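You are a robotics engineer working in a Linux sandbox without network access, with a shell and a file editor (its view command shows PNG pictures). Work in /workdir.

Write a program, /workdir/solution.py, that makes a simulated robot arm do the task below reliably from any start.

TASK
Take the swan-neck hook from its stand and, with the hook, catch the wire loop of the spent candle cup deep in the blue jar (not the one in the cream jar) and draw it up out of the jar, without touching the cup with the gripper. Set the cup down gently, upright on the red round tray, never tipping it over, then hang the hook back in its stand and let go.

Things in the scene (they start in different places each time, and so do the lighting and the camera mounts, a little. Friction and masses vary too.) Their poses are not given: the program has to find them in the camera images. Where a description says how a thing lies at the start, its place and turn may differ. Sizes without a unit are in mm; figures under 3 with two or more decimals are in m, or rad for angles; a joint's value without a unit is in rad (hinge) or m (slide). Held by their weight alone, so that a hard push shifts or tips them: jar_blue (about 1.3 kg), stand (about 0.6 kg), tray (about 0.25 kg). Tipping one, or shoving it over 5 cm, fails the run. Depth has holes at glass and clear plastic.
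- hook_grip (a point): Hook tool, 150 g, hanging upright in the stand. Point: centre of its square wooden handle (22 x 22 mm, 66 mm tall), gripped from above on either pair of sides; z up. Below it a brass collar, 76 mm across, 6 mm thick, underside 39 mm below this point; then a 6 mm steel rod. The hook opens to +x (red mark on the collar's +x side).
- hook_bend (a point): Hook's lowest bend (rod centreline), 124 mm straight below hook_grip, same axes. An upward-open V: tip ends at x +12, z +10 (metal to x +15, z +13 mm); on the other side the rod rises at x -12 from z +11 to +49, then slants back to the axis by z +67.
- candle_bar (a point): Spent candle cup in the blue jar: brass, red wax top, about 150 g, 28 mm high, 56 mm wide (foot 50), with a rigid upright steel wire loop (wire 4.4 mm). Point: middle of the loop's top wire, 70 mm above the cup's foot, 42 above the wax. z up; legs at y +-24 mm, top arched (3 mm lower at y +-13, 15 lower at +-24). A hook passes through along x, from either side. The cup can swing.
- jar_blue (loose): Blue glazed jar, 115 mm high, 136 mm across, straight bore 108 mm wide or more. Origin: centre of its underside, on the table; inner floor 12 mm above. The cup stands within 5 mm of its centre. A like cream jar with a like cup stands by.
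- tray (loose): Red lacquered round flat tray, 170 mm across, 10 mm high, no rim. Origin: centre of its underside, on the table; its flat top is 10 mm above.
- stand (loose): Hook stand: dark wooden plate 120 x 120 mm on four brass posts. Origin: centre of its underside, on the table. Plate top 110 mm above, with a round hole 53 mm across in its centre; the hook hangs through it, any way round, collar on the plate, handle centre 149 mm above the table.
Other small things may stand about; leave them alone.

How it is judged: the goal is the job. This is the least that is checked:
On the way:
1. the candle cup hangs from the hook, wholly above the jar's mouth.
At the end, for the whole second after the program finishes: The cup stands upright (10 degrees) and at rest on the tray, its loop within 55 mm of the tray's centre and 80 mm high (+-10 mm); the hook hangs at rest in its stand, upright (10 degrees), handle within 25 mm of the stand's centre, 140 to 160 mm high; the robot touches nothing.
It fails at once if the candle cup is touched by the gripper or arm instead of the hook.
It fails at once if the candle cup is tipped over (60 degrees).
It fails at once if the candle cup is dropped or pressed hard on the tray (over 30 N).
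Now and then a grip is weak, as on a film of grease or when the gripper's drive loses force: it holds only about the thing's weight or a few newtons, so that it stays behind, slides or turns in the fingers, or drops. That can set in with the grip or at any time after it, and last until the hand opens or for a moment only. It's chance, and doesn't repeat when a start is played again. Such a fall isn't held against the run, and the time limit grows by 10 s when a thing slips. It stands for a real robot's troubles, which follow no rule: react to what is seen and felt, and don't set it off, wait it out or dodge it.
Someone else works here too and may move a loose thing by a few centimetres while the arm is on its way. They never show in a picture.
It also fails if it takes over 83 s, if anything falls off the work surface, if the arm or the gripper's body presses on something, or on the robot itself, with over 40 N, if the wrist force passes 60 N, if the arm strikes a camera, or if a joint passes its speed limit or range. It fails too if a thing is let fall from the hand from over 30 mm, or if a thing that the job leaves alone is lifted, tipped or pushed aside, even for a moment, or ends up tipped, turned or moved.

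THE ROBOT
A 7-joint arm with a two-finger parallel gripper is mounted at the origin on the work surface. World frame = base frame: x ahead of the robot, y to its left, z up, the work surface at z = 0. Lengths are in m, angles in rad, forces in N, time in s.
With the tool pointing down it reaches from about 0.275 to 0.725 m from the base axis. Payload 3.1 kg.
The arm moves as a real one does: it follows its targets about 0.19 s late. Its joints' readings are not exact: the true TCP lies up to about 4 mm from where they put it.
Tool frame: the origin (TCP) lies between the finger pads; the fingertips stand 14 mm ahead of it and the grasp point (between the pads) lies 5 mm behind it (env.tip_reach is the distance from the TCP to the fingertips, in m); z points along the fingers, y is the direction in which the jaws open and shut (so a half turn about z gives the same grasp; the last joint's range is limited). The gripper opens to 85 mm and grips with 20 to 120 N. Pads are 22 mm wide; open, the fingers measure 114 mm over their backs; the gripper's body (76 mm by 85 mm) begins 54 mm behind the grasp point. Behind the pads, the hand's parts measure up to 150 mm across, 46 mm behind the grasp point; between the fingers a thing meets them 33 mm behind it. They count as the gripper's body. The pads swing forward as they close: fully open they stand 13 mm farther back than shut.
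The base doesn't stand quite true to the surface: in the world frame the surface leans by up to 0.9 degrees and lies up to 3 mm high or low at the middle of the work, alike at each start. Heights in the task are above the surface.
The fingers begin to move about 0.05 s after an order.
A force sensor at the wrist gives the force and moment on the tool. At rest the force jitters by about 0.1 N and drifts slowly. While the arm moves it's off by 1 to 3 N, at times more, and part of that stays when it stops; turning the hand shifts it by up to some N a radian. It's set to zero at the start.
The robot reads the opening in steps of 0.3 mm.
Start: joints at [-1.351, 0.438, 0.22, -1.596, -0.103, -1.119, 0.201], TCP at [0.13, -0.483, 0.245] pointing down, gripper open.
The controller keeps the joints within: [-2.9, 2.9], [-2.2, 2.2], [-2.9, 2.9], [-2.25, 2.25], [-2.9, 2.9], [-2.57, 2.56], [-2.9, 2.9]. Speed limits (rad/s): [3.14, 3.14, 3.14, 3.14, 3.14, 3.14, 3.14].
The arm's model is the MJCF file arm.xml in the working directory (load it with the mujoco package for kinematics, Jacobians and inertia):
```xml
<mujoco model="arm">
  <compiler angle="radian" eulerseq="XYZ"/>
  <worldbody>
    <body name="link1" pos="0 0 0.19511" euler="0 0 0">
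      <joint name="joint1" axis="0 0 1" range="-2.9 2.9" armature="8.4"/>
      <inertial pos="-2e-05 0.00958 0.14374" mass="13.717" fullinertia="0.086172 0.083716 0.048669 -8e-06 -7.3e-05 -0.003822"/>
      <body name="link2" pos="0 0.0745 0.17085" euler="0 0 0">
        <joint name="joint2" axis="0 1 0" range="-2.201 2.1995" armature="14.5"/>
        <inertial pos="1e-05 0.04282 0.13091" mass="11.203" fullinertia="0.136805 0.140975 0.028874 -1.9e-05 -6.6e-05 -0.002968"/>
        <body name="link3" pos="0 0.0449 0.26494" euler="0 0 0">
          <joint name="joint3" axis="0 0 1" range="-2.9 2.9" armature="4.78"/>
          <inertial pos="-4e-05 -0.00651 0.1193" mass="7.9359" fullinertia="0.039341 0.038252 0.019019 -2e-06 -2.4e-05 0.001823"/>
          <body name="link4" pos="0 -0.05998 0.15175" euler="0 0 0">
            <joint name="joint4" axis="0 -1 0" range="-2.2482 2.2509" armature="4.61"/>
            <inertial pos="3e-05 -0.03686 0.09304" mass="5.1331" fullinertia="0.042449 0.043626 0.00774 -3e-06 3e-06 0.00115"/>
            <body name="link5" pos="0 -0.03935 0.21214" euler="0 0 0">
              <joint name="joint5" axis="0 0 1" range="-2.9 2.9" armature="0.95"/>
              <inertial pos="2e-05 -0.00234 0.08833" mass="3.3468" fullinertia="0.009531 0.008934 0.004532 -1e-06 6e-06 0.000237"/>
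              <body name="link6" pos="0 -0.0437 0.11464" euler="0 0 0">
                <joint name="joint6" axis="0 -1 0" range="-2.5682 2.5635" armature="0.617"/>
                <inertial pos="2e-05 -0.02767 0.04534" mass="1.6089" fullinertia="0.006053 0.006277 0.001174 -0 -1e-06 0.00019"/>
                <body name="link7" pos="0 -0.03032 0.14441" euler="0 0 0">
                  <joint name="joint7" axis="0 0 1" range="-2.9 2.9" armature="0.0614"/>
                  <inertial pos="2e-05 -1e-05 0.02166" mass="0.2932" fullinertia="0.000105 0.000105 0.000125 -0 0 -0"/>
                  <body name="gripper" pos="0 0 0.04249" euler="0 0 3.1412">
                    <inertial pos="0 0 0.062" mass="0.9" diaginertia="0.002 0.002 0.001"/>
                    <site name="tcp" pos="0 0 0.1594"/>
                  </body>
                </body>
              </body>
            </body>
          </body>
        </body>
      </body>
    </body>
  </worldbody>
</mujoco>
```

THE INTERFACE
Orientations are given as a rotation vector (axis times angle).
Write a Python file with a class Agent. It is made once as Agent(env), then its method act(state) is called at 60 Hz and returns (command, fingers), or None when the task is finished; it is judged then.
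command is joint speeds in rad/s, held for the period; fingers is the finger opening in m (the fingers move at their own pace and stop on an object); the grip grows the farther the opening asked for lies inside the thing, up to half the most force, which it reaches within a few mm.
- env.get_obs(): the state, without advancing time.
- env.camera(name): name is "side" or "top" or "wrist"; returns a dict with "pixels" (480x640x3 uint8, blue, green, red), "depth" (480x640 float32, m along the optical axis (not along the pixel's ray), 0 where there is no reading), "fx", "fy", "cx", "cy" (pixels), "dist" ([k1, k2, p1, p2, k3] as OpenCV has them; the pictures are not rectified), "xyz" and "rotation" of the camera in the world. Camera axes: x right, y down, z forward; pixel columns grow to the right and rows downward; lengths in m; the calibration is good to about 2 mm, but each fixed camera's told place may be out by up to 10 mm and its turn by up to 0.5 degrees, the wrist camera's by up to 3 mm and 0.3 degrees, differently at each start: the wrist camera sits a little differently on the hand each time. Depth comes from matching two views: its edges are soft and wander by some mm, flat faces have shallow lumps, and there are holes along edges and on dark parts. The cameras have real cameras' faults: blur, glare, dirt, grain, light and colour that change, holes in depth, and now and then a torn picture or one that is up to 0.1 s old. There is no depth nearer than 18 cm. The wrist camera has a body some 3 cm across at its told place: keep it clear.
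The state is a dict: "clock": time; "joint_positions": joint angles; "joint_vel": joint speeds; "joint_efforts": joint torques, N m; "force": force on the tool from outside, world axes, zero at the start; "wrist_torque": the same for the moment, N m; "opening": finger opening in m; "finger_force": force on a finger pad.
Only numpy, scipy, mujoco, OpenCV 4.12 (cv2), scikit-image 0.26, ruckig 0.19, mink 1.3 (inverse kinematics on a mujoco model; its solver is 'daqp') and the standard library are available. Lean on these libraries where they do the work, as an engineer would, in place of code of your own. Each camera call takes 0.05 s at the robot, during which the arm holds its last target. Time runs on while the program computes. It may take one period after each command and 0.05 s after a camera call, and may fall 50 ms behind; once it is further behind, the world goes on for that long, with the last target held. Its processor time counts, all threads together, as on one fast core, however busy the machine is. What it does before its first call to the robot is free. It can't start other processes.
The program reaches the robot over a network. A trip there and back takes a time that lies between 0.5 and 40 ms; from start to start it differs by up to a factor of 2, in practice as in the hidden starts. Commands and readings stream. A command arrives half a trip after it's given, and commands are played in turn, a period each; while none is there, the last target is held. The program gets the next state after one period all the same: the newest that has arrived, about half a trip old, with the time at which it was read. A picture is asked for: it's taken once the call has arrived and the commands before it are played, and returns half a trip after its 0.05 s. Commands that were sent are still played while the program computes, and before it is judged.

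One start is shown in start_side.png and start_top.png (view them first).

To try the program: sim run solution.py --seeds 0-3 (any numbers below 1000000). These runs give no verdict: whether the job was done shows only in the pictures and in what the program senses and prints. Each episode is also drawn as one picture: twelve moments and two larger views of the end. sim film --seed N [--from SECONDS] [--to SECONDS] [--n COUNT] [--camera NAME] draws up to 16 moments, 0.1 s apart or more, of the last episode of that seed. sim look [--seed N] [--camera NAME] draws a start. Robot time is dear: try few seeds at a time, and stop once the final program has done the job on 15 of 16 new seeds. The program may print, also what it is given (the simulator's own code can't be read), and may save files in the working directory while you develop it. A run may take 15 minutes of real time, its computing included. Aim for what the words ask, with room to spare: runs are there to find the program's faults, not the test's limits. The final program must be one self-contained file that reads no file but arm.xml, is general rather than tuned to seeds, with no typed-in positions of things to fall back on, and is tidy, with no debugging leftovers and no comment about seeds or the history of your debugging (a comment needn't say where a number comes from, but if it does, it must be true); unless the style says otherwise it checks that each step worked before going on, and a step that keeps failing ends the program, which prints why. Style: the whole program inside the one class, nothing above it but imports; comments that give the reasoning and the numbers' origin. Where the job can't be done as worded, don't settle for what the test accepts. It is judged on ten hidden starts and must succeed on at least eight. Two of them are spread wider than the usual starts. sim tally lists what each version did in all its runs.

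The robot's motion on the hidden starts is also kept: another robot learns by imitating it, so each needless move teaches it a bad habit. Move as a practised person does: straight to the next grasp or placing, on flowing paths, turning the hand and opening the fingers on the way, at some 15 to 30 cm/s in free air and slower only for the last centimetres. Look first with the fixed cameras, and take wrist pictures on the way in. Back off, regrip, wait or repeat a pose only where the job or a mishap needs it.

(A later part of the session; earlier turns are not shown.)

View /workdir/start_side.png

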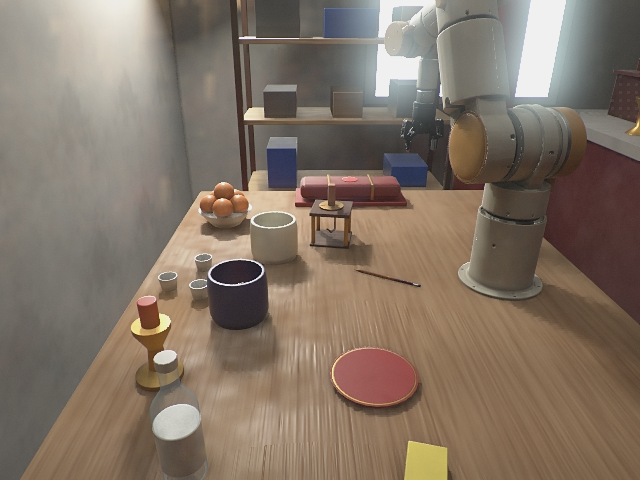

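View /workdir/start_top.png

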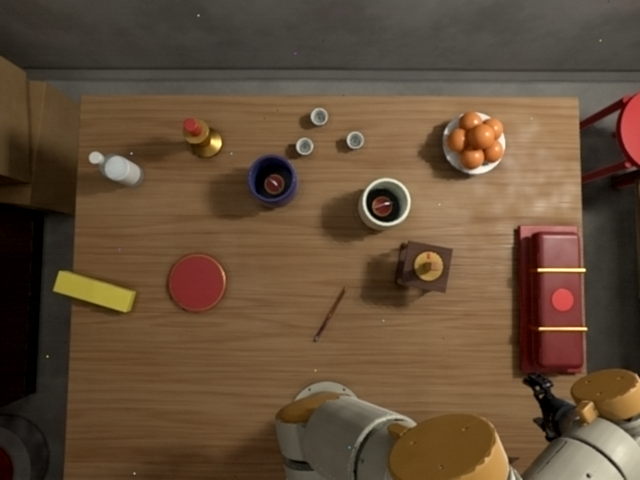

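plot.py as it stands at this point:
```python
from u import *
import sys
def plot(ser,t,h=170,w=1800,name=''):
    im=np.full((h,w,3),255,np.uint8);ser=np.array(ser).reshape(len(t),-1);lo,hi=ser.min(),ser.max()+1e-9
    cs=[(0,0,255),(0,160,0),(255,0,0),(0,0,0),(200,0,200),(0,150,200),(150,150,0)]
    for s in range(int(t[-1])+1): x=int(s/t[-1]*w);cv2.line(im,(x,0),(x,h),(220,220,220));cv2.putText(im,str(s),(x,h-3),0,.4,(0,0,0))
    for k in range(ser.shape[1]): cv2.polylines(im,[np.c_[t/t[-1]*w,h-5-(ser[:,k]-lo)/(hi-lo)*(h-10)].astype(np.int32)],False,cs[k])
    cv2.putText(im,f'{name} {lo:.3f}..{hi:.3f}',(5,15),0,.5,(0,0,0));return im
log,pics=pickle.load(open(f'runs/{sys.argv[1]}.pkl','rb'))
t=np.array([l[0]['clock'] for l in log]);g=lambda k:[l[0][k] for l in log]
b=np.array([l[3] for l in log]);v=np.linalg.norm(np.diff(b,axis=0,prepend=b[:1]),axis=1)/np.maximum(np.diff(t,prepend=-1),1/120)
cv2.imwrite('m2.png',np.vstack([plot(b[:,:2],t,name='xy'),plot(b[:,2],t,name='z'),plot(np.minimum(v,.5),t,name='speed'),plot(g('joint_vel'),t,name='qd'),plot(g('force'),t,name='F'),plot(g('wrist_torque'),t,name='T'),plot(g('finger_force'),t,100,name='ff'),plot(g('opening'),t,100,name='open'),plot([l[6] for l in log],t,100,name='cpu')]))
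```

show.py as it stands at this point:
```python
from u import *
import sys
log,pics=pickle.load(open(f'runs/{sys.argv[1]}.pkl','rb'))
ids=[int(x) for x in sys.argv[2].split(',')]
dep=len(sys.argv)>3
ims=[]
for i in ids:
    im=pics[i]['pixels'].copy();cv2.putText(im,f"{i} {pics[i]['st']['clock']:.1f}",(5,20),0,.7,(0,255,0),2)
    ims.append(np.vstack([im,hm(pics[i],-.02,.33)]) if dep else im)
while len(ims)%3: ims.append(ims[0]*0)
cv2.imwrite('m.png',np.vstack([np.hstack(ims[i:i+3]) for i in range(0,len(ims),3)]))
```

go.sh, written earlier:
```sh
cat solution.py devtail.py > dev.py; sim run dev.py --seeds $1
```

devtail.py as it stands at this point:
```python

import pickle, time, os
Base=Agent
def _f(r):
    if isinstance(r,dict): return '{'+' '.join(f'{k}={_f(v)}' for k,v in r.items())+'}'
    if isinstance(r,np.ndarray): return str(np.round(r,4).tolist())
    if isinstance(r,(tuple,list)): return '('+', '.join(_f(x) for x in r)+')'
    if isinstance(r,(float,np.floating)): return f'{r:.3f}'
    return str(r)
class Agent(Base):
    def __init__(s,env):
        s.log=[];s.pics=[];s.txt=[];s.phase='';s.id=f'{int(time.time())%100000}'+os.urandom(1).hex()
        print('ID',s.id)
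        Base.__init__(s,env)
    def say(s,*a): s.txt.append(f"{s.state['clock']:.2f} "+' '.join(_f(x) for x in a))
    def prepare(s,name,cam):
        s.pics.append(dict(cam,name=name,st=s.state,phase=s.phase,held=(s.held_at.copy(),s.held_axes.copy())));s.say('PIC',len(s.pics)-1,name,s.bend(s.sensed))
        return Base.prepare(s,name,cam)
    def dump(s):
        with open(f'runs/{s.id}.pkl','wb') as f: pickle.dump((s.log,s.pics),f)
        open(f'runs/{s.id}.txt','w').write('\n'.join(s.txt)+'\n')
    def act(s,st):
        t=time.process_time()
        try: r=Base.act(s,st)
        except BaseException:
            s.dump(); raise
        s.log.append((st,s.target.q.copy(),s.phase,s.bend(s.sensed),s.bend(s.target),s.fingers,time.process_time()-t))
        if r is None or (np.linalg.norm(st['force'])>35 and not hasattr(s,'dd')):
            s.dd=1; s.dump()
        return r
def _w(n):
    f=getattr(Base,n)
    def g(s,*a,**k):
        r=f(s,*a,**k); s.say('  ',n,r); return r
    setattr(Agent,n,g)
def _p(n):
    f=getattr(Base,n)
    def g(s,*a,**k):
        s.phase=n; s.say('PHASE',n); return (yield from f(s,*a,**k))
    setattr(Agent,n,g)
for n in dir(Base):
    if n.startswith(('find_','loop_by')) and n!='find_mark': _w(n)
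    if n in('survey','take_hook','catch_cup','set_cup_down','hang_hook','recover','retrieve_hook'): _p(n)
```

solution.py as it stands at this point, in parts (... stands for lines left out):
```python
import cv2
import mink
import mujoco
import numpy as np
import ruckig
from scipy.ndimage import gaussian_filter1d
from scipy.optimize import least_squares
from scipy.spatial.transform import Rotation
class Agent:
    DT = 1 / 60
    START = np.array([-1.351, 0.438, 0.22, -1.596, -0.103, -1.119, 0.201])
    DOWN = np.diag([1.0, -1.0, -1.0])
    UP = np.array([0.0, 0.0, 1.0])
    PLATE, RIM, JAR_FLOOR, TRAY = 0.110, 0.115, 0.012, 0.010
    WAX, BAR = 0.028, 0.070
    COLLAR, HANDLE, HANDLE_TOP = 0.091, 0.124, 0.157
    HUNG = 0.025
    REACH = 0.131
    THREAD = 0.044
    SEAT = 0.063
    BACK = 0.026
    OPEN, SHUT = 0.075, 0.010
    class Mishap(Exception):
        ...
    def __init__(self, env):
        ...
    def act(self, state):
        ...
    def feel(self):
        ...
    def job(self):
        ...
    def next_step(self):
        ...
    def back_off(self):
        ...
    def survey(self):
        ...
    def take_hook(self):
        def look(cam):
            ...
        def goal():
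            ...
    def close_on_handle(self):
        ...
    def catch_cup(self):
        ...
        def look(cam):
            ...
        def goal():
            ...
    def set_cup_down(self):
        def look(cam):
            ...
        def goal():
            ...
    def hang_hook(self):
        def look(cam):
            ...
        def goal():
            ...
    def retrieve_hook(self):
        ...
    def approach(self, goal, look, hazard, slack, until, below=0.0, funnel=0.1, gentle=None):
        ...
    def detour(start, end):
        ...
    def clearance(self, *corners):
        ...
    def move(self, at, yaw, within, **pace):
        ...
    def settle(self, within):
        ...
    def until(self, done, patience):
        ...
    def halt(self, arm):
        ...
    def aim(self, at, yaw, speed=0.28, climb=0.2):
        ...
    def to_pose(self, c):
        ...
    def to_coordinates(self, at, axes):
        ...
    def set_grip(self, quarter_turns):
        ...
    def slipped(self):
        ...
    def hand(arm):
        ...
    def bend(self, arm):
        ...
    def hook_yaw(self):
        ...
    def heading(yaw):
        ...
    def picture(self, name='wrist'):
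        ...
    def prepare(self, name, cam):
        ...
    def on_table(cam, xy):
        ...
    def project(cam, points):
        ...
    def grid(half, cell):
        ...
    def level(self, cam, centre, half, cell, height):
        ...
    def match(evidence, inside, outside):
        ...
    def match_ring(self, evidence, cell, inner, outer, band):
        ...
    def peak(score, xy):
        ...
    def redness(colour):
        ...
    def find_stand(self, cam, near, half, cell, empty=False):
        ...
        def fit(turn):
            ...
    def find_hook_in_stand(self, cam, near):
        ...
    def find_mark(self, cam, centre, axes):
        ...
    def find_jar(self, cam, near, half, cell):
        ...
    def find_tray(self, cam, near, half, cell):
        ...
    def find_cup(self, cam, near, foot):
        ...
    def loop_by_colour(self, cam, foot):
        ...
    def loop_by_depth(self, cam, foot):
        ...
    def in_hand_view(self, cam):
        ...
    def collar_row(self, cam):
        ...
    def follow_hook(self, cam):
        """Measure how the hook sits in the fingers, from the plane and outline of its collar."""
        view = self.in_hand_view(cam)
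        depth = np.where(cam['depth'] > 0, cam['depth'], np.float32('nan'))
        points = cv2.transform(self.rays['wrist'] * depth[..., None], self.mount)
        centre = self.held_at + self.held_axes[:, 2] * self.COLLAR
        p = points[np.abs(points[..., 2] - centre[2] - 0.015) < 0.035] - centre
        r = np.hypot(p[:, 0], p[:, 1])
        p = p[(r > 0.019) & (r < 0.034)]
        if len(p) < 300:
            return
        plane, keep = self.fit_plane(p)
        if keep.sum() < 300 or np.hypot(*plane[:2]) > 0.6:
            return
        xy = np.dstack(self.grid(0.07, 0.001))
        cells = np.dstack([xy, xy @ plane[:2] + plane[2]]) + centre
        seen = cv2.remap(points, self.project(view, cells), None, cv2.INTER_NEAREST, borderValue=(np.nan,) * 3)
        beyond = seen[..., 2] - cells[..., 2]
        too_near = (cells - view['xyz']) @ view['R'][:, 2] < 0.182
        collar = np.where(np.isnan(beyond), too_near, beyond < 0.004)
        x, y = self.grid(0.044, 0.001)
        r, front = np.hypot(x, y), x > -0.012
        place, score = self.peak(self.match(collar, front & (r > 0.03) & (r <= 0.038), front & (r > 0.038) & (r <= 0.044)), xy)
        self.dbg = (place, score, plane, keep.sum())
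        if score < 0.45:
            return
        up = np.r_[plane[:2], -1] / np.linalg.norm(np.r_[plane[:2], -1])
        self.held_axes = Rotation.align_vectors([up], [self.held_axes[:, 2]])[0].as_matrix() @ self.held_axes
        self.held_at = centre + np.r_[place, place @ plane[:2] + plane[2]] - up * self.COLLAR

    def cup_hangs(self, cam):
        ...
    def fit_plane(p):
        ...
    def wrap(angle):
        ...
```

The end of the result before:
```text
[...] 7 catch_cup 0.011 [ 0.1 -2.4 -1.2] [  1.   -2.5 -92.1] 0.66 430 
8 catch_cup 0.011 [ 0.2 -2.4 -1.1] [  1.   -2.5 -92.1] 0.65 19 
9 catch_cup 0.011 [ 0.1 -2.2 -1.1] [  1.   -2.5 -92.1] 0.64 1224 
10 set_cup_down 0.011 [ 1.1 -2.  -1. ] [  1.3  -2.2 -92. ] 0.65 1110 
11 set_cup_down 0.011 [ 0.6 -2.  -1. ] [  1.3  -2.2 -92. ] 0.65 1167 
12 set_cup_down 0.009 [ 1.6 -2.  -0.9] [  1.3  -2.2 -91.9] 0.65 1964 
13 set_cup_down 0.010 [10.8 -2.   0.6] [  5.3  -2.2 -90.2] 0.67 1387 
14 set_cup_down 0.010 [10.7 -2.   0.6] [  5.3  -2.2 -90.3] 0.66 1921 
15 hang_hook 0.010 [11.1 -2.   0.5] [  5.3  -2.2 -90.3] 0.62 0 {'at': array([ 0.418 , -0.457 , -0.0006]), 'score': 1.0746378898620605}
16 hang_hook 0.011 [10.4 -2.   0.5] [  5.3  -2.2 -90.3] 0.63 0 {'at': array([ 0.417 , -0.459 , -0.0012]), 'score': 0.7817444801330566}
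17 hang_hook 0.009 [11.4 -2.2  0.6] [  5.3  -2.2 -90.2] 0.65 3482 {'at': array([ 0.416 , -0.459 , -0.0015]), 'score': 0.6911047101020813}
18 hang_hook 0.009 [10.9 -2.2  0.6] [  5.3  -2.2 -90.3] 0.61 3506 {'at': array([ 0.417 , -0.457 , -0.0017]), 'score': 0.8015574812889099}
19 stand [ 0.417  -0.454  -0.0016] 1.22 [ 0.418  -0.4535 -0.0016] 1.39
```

```bash
cd /workdir; python - <<'E'
s=open('solution.py').read()
s=s.replace('''        self.held_axes = Rotation.align_vectors([up], [self.held_axes[:, 2]])[0].as_matrix() @ self.held_axes
        self.held_at = centre + np.r_[place, place @ plane[:2] + plane[2]] - up * self.COLLAR
''','''        bend = centre + np.r_[place, place @ plane[:2] + plane[2]] - up * self.COLLAR
        if np.linalg.norm(bend - self.held_at) > 0.0018:
            self.held_axes = Rotation.align_vectors([up], [self.held_axes[:, 2]])[0].as_matrix() @ self.held_axes
            self.held_at = bend
''')
open('solution.py','w').write(s)
d=open('devtail.py').read()
d=d.replace("def _w(n):","""    def follow_hook(s,cam):
        s.dbg=None; Base.follow_hook(s,cam); s.say('   held',s.held_at*1e3,s.held_axes[:,2],s.dbg)
def _w(n):""").replace("('find_','loop_by')","('find_','loop_by','cup_hangs','clearance')")
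open('devtail.py','w').write(d)
E
mkdir -p old; mv runs/* old/; sh go.sh 7-10
```

```text
seed 7: ran (19.06 s, 0.14 s of it while the program computed)
  peaks (forces smoothed over 0.04 s; joint_speed as a share of its limit): {'wrist_N': 3.93, 'joint_speed': 0.36}
  printed:
    ID 145671e
seed 8: ran (16.62 s, 0.17 s of it while the program computed)
  peaks (forces smoothed over 0.04 s; joint_speed as a share of its limit): {'wrist_N': 7.6, 'joint_speed': 0.25}; upsets: ['tray was moved 16 mm at 10.0 s']
  printed:
    ID 1456788
seed 9: ran (19.16 s, 0.14 s of it while the program computed)
  peaks (forces smoothed over 0.04 s; joint_speed as a share of its limit): {'wrist_N': 6.8, 'joint_speed': 0.55}; upsets: ['tray was moved 22 mm at 11.8 s']
  printed:
    ID 14567ab
seed 10: ran (18.0 s, 0.1 s of it while the program computed)
  peaks (forces smoothed over 0.04 s; joint_speed as a share of its limit): {'wrist_N': 7.29, 'joint_speed': 0.37}
  printed:
    ID 14567cb
seed 7 drawn, picture: /workdir/pics/film_27_7.png
seed 8 drawn, picture: /workdir/pics/film_27_8.png
seed 9 drawn, picture: /workdir/pics/film_27_9.png
seed 10 drawn, picture: /workdir/pics/film_27_10.png
4 run
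```

```bash
cd /workdir; cat runs/14567ab.txt; python plot.py 14567ab
```

View /workdir/m2.png

```text
0.00 PHASE survey
0.00 PIC 0 top [0.1297, -0.4772, 0.1088]
0.00    find_stand {at=[0.51, -0.35, -0.0063] score=1.533}
0.00    find_hook_in_stand {at=[0.511, -0.3445, -0.0063] yaw=0.785 score=1.292 contrast=5.565}
0.00    find_jar {at=[0.646, -0.16, -0.0047] score=0.889}
0.00    find_tray {at=[0.465, 0.385, -0.001] score=1.465}
0.00    find_cup {at=[0.6493, -0.1594, 0.0073] foot=0.012 score=1.062}
0.00    loop_by_colour -0.186
0.28 PHASE take_hook
0.28    clearance 0.110
1.71 PIC 1 wrist [0.3724, -0.398, 0.127]
1.71    find_stand {at=[0.4935, -0.3485, 0.0012] score=1.026}
1.71    find_hook_in_stand {at=[0.504, -0.3485, 0.0013] yaw=1.047 score=1.088 contrast=4.079}
2.04 PIC 2 wrist [0.4521, -0.3724, 0.1267]
2.04    find_stand {at=[0.5025, -0.3515, 0.0009] score=1.667}
2.04    find_hook_in_stand {at=[0.5045, -0.349, 0.0009] yaw=0.646 score=1.445 contrast=25.643}
2.38 PIC 3 wrist [0.5062, -0.3482, 0.1222]
2.38    find_stand {at=[0.5025, -0.3515, 0.0006] score=1.521}
2.38    find_hook_in_stand {at=[0.5055, -0.349, 0.0007] yaw=0.646 score=1.303 contrast=11.505}
2.71 PIC 4 wrist [0.5059, -0.3471, 0.0851]
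2.71    find_stand {at=[0.5025, -0.3485, 0.0006] score=1.352}
2.71    find_hook_in_stand {at=[0.5048, -0.3488, 0.0006] yaw=0.593 score=1.256 contrast=12.746}
3.04 PIC 5 wrist [0.5053, -0.3506, 0.072]
3.04    find_stand {at=[0.5025, -0.3485, 0.0005] score=1.302}
3.04    find_hook_in_stand {at=[0.505, -0.3485, 0.0006] yaw=0.576 score=1.181 contrast=7.353}
3.38 PIC 6 wrist [0.5036, -0.3481, 0.0337]
3.38    find_stand {at=[0.5025, -0.3515, 0.0004] score=1.020}
3.38    find_hook_in_stand {at=[0.5045, -0.349, 0.0004] yaw=0.611 score=1.055 contrast=19.308}
4.47 PIC 7 wrist [0.5034, -0.3484, 0.0681]
4.47    held [1.686, 0.1144, 0.8341] [0.0035, -0.0013, -1.0] ([0.002, 0.0], 0.706, [0.0035, -0.0013, 0.0008], 3018)
4.56 PHASE catch_cup
4.56    clearance 0.110
5.26 PIC 8 wrist [0.5485, -0.2839, 0.1537]
5.26    held [1.686, 0.1144, 0.8341] [0.0035, -0.0013, -1.0] ([0.0, 0.0], 0.664, [0.0003, -0.0003, 0.0], 3096)
5.26    find_jar {at=[0.64, -0.166, 0.0026] score=0.954}
5.26    find_cup {at=[0.6425, -0.165, 0.0146] foot=0.012 score=1.526}
5.26    loop_by_depth 3.090
5.60 PIC 9 wrist [0.5877, -0.2019, 0.1535]
5.60    held [1.686, 0.1144, 0.8341] [0.0035, -0.0013, -1.0] ([0.0, 0.0], 0.634, [0.0017, -0.0022, -0.0], 3096)
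5.60    find_jar {at=[0.637, -0.1645, 0.0027] score=0.960}
5.60    find_cup {at=[0.6433, -0.1638, 0.0147] foot=0.012 score=1.615}
5.60    loop_by_depth 3.094
5.94 PIC 10 wrist [0.6066, -0.1726, 0.1233]
5.94    held [1.686, 0.1144, 0.8341] [0.0035, -0.0013, -1.0] ([0.0, 0.0], 0.652, [0.0016, -0.0019, 0.0001], 3100)
5.94    find_jar {at=[0.637, -0.1615, 0.0026] score=0.786}
5.94    find_cup {at=[0.6433, -0.1638, 0.0146] foot=0.012 score=1.516}
5.94    loop_by_depth 3.109
6.28 PIC 11 wrist [0.6129, -0.1669, 0.1186]
6.28    held [1.686, 0.1144, 0.8341] [0.0035, -0.0013, -1.0] ([0.0, 0.0], 0.666, [0.0011, -0.0009, 0.0], 3073)
6.28    find_jar {at=[0.637, -0.163, 0.0026] score=0.801}
6.28    find_cup {at=[0.6435, -0.1635, 0.0146] foot=0.012 score=1.462}
6.28    loop_by_depth 3.094
6.59 PIC 12 wrist [0.6173, -0.166, 0.1134]
6.59    held [1.686, 0.1144, 0.8341] [0.0035, -0.0013, -1.0] ([0.0, 0.0], 0.656, [0.0018, -0.0016, 0.0001], 3078)
6.59    find_jar {at=[0.637, -0.163, 0.0025] score=0.794}
6.59    find_cup {at=[0.644, -0.1635, 0.0146] foot=0.012 score=1.246}
6.59    loop_by_depth 3.093
8.23 PIC 13 wrist [0.6435, -0.1636, 0.1547]
8.23    held [1.686, 0.1144, 0.8341] [0.0035, -0.0013, -1.0] ([0.0, 0.0], 0.640, [-0.0018, -0.0017, 0.0001], 3117)
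8.23    cup_hangs True
8.23 PHASE set_cup_down
8.23    clearance 0.118
10.24 PIC 14 wrist [0.5159, 0.2459, 0.2146]
10.24    held [1.686, 0.1144, 0.8341] [0.0035, -0.0013, -1.0] ([0.0, 0.0], 0.663, [-0.0027, -0.0009, 0.0], 3102)
10.24    find_tray {at=[0.4632, 0.3814, 0.0068] score=1.017}
10.57 PIC 15 wrist [0.4898, 0.3312, 0.2141]
10.57    held [1.686, 0.1144, 0.8341] [0.0035, -0.0013, -1.0] ([0.0, 0.0005], 0.665, [0.0012, -0.0006, 0.0], 3079)
10.57    find_tray {at=[0.4647, 0.3784, 0.007] score=0.796}
10.91 PIC 16 wrist [0.4761, 0.3791, 0.1905]
10.91    held [1.686, 0.1144, 0.8341] [0.0035, -0.0013, -1.0] ([0.0, 0.0], 0.669, [0.0034, -0.0025, 0.0], 3128)
10.91    find_tray {at=[0.4647, 0.3792, 0.007] score=0.872}
11.24 PIC 17 wrist [0.4716, 0.3811, 0.1387]
11.24    held [1.686, 0.1144, 0.8341] [0.0035, -0.0013, -1.0] ([0.0, 0.0], 0.677, [-0.0004, -0.0006, 0.0001], 3090)
11.24    find_tray {at=[0.4632, 0.3777, 0.0069] score=0.858}
11.56 PIC 18 wrist [0.4679, 0.3801, 0.0904]
11.56    held [1.686, 0.1144, 0.8341] [0.0035, -0.0013, -1.0] ([0.0, 0.0], 0.676, [0.0052, -0.0017, 0.0], 3079)
11.56    find_tray {at=[0.4642, 0.3787, 0.0068] score=0.852}
12.89 PIC 19 wrist [0.4338, 0.3791, 0.0995]
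12.89    held [1.686, 0.1144, 0.8341] [0.0035, -0.0013, -1.0] ([0.0, 0.0], 0.675, [-0.0013, -0.001, 0.0], 3097)
12.89    find_tray {at=[0.4447, 0.3682, 0.0068] score=0.921}
12.89    find_cup {at=[0.467, 0.3811, 0.0172] foot=0.010 score=1.362}
12.89    loop_by_depth 3.130
12.89 PHASE hang_hook
12.89    clearance 0.118
15.47 PIC 20 wrist [0.4864, -0.2041, 0.1668]
15.47    held [1.686, 0.1144, 0.8341] [0.0035, -0.0013, -1.0] ([0.0, 0.0], 0.629, [0.0013, -0.001, -0.0], 3060)
15.47    find_stand {at=[0.5045, -0.3485, 0.0017] score=1.797}
15.81 PIC 21 wrist [0.4948, -0.2955, 0.1636]
15.81    held [1.686, 0.1144, 0.8341] [0.0035, -0.0013, -1.0] ([-0.0005, 0.0005], 0.622, [0.0015, -0.0012, 0.0], 3103)
15.81    find_stand {at=[0.5045, -0.3505, 0.0012] score=1.284}
16.15 PIC 22 wrist [0.5004, -0.3454, 0.1269]
16.15    held [1.686, 0.1144, 0.8341] [0.0035, -0.0013, -1.0] ([0.0, 0.0], 0.597, [0.0012, -0.0013, 0.0001], 3073)
16.15    find_stand {at=[0.5025, -0.3505, 0.0008] score=0.982}
16.31 PIC 23 wrist [0.5038, -0.3487, 0.1033]
16.31    held [1.686, 0.1144, 0.8341] [0.0035, -0.0013, -1.0] ([0.0005, 0.0], 0.638, [-0.0, -0.0025, 0.0], 3095)
16.31    find_stand {at=[0.5025, -0.3505, 0.0007] score=0.929}
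17.80 PIC 24 wrist [0.5029, -0.3502, 0.0707]
17.80    find_hook_in_stand {at=[0.5025, -0.352, 0.0006] yaw=0.017 score=1.253 contrast=68.773}
```

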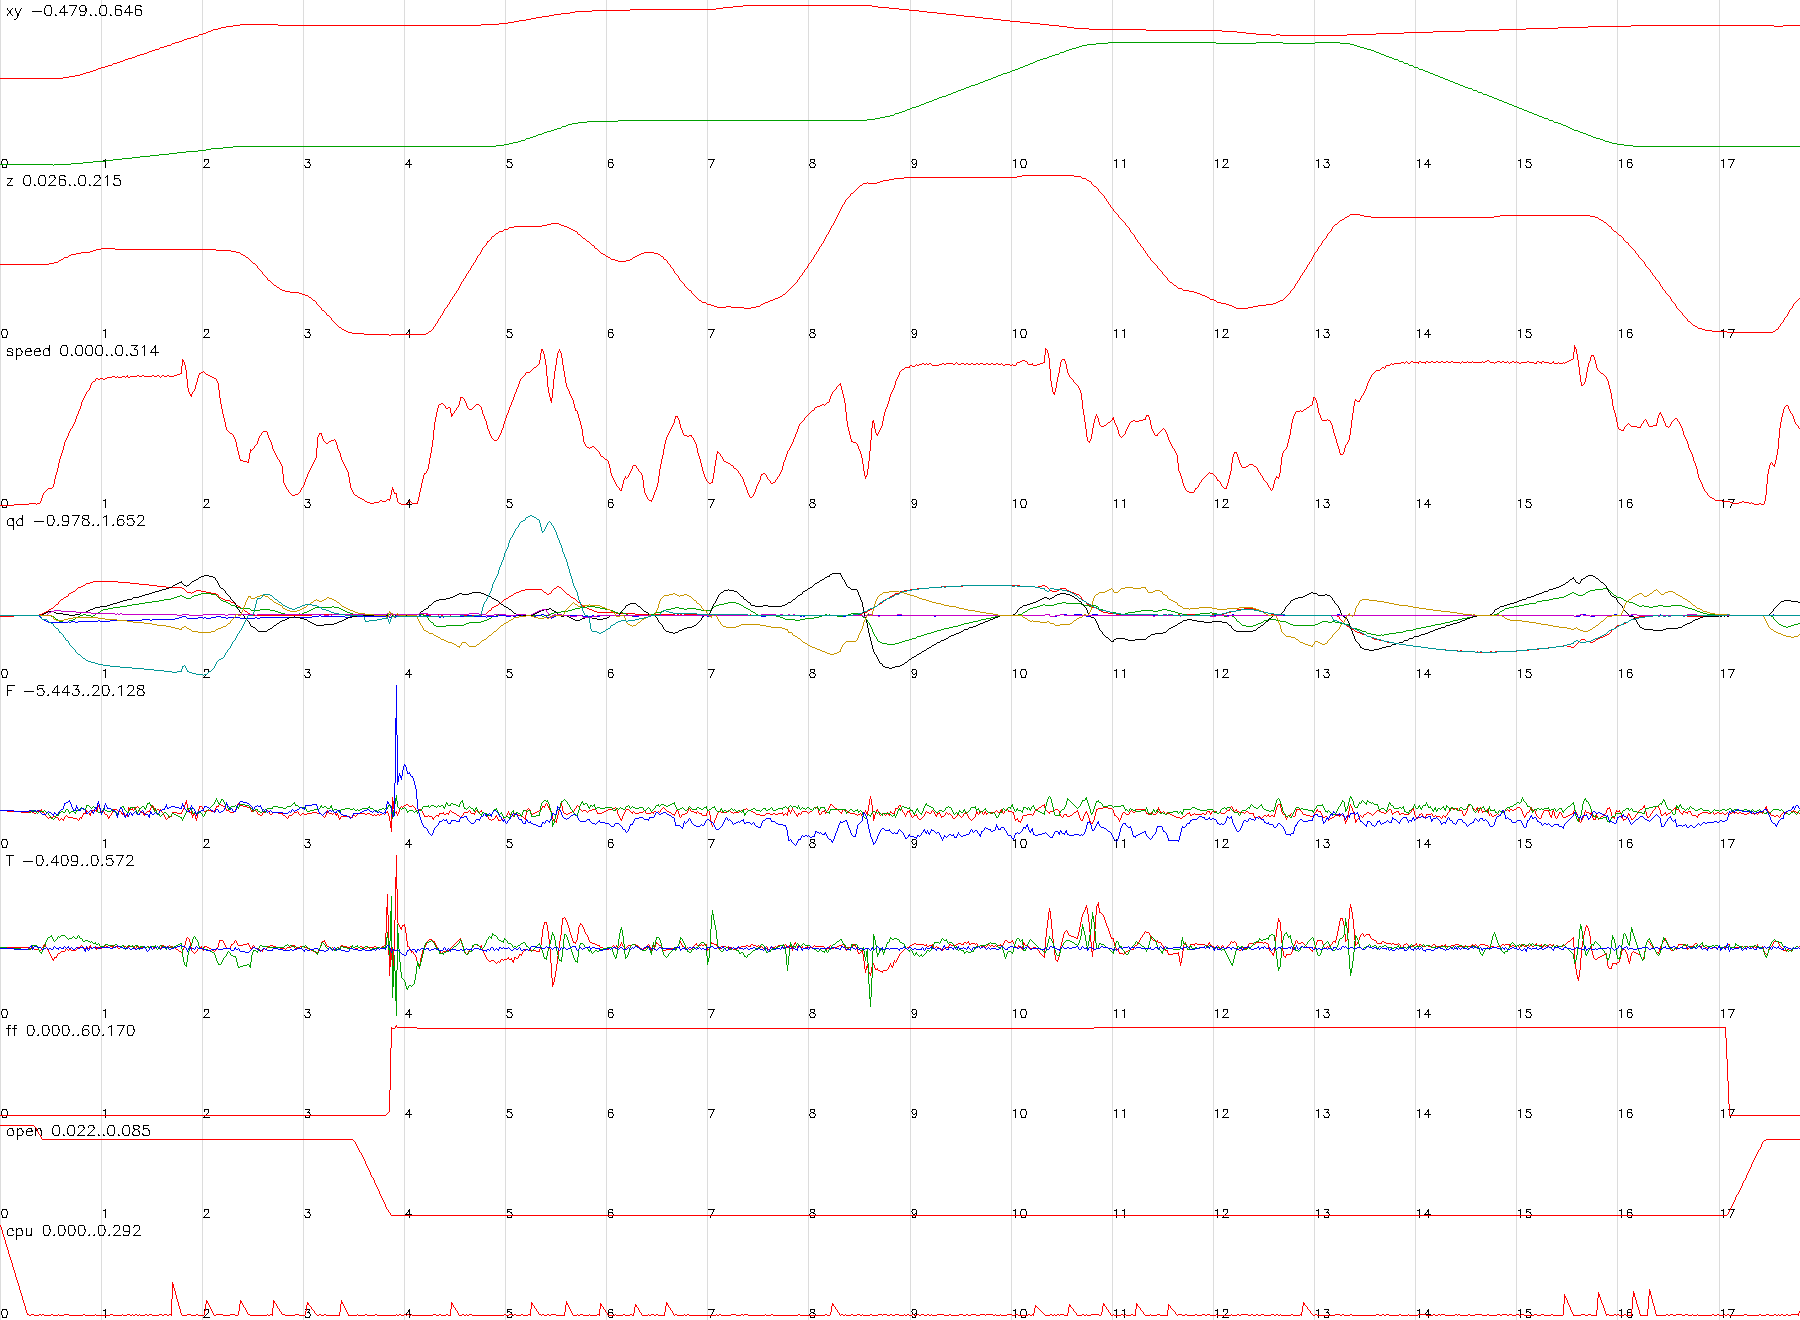

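```bash
cd /workdir; python show.py 14567ab 1,2,3,4,5,6; grep -h "find_hook_in" runs/*.txt old/*.txt | awk '{print $(NF-1),$NF}' | tr '\n' ' '
```

View /workdir/m.png

```text
score=1.228 contrast=22.893} score=1.593 contrast=17.407} score=1.647 contrast=97.446} score=1.650 contrast=107.046} score=1.486 contrast=106.379} score=1.478 contrast=107.856} score=1.390 contrast=102.889} score=1.296 contrast=4.007} score=1.440 contrast=76.705} score=1.573 contrast=87.793} score=1.404 contrast=95.975} score=1.341 contrast=96.413} score=1.293 contrast=96.124} score=1.550 contrast=92.976} score=1.292 contrast=5.565} score=1.088 contrast=4.079} score=1.445 contrast=25.643} score=1.303 contrast=11.505} score=1.256 contrast=12.746} score=1.181 contrast=7.353} score=1.055 contrast=19.308} score=1.253 contrast=68.773} score=1.330 contrast=28.637} score=1.252 contrast=6.033} score=1.701 contrast=97.495} score=1.604 contrast=103.340} score=1.556 contrast=99.395} score=1.419 contrast=106.496} score=1.381 contrast=106.335} score=1.419 contrast=108.623} score=1.376 contrast=6.634} score=1.669 contrast=83.237} score=1.749 contrast=76.845} score=1.614 contrast=86.966} score=1.293 contrast=1.666} score=1.635 contrast=37.832} score=1.777 contrast=44.736} score=1.644 contrast=65.206} score=1.220 contrast=3.343} score=1.230 contrast=54.573} score=1.619 contrast=59.040} score=1.610 contrast=46.152} score=1.395 contrast=34.502} score=1.268 contrast=5.439} score=1.545 contrast=70.907} score=1.629 contrast=83.985} score=1.571 contrast=91.718} score=1.369 contrast=4.899} score=1.656 contrast=5.884} score=1.686 contrast=41.260} score=1.627 contrast=41.105} score=1.567 contrast=41.175} score=1.271 contrast=7.505} score=1.603 contrast=65.155} score=1.315 contrast=74.828} score=1.567 contrast=93.148} score=1.283 contrast=23.307} score=1.727 contrast=36.226} score=1.680 contrast=98.679} score=1.739 contrast=101.767} score=1.610 contrast=106.227}
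```

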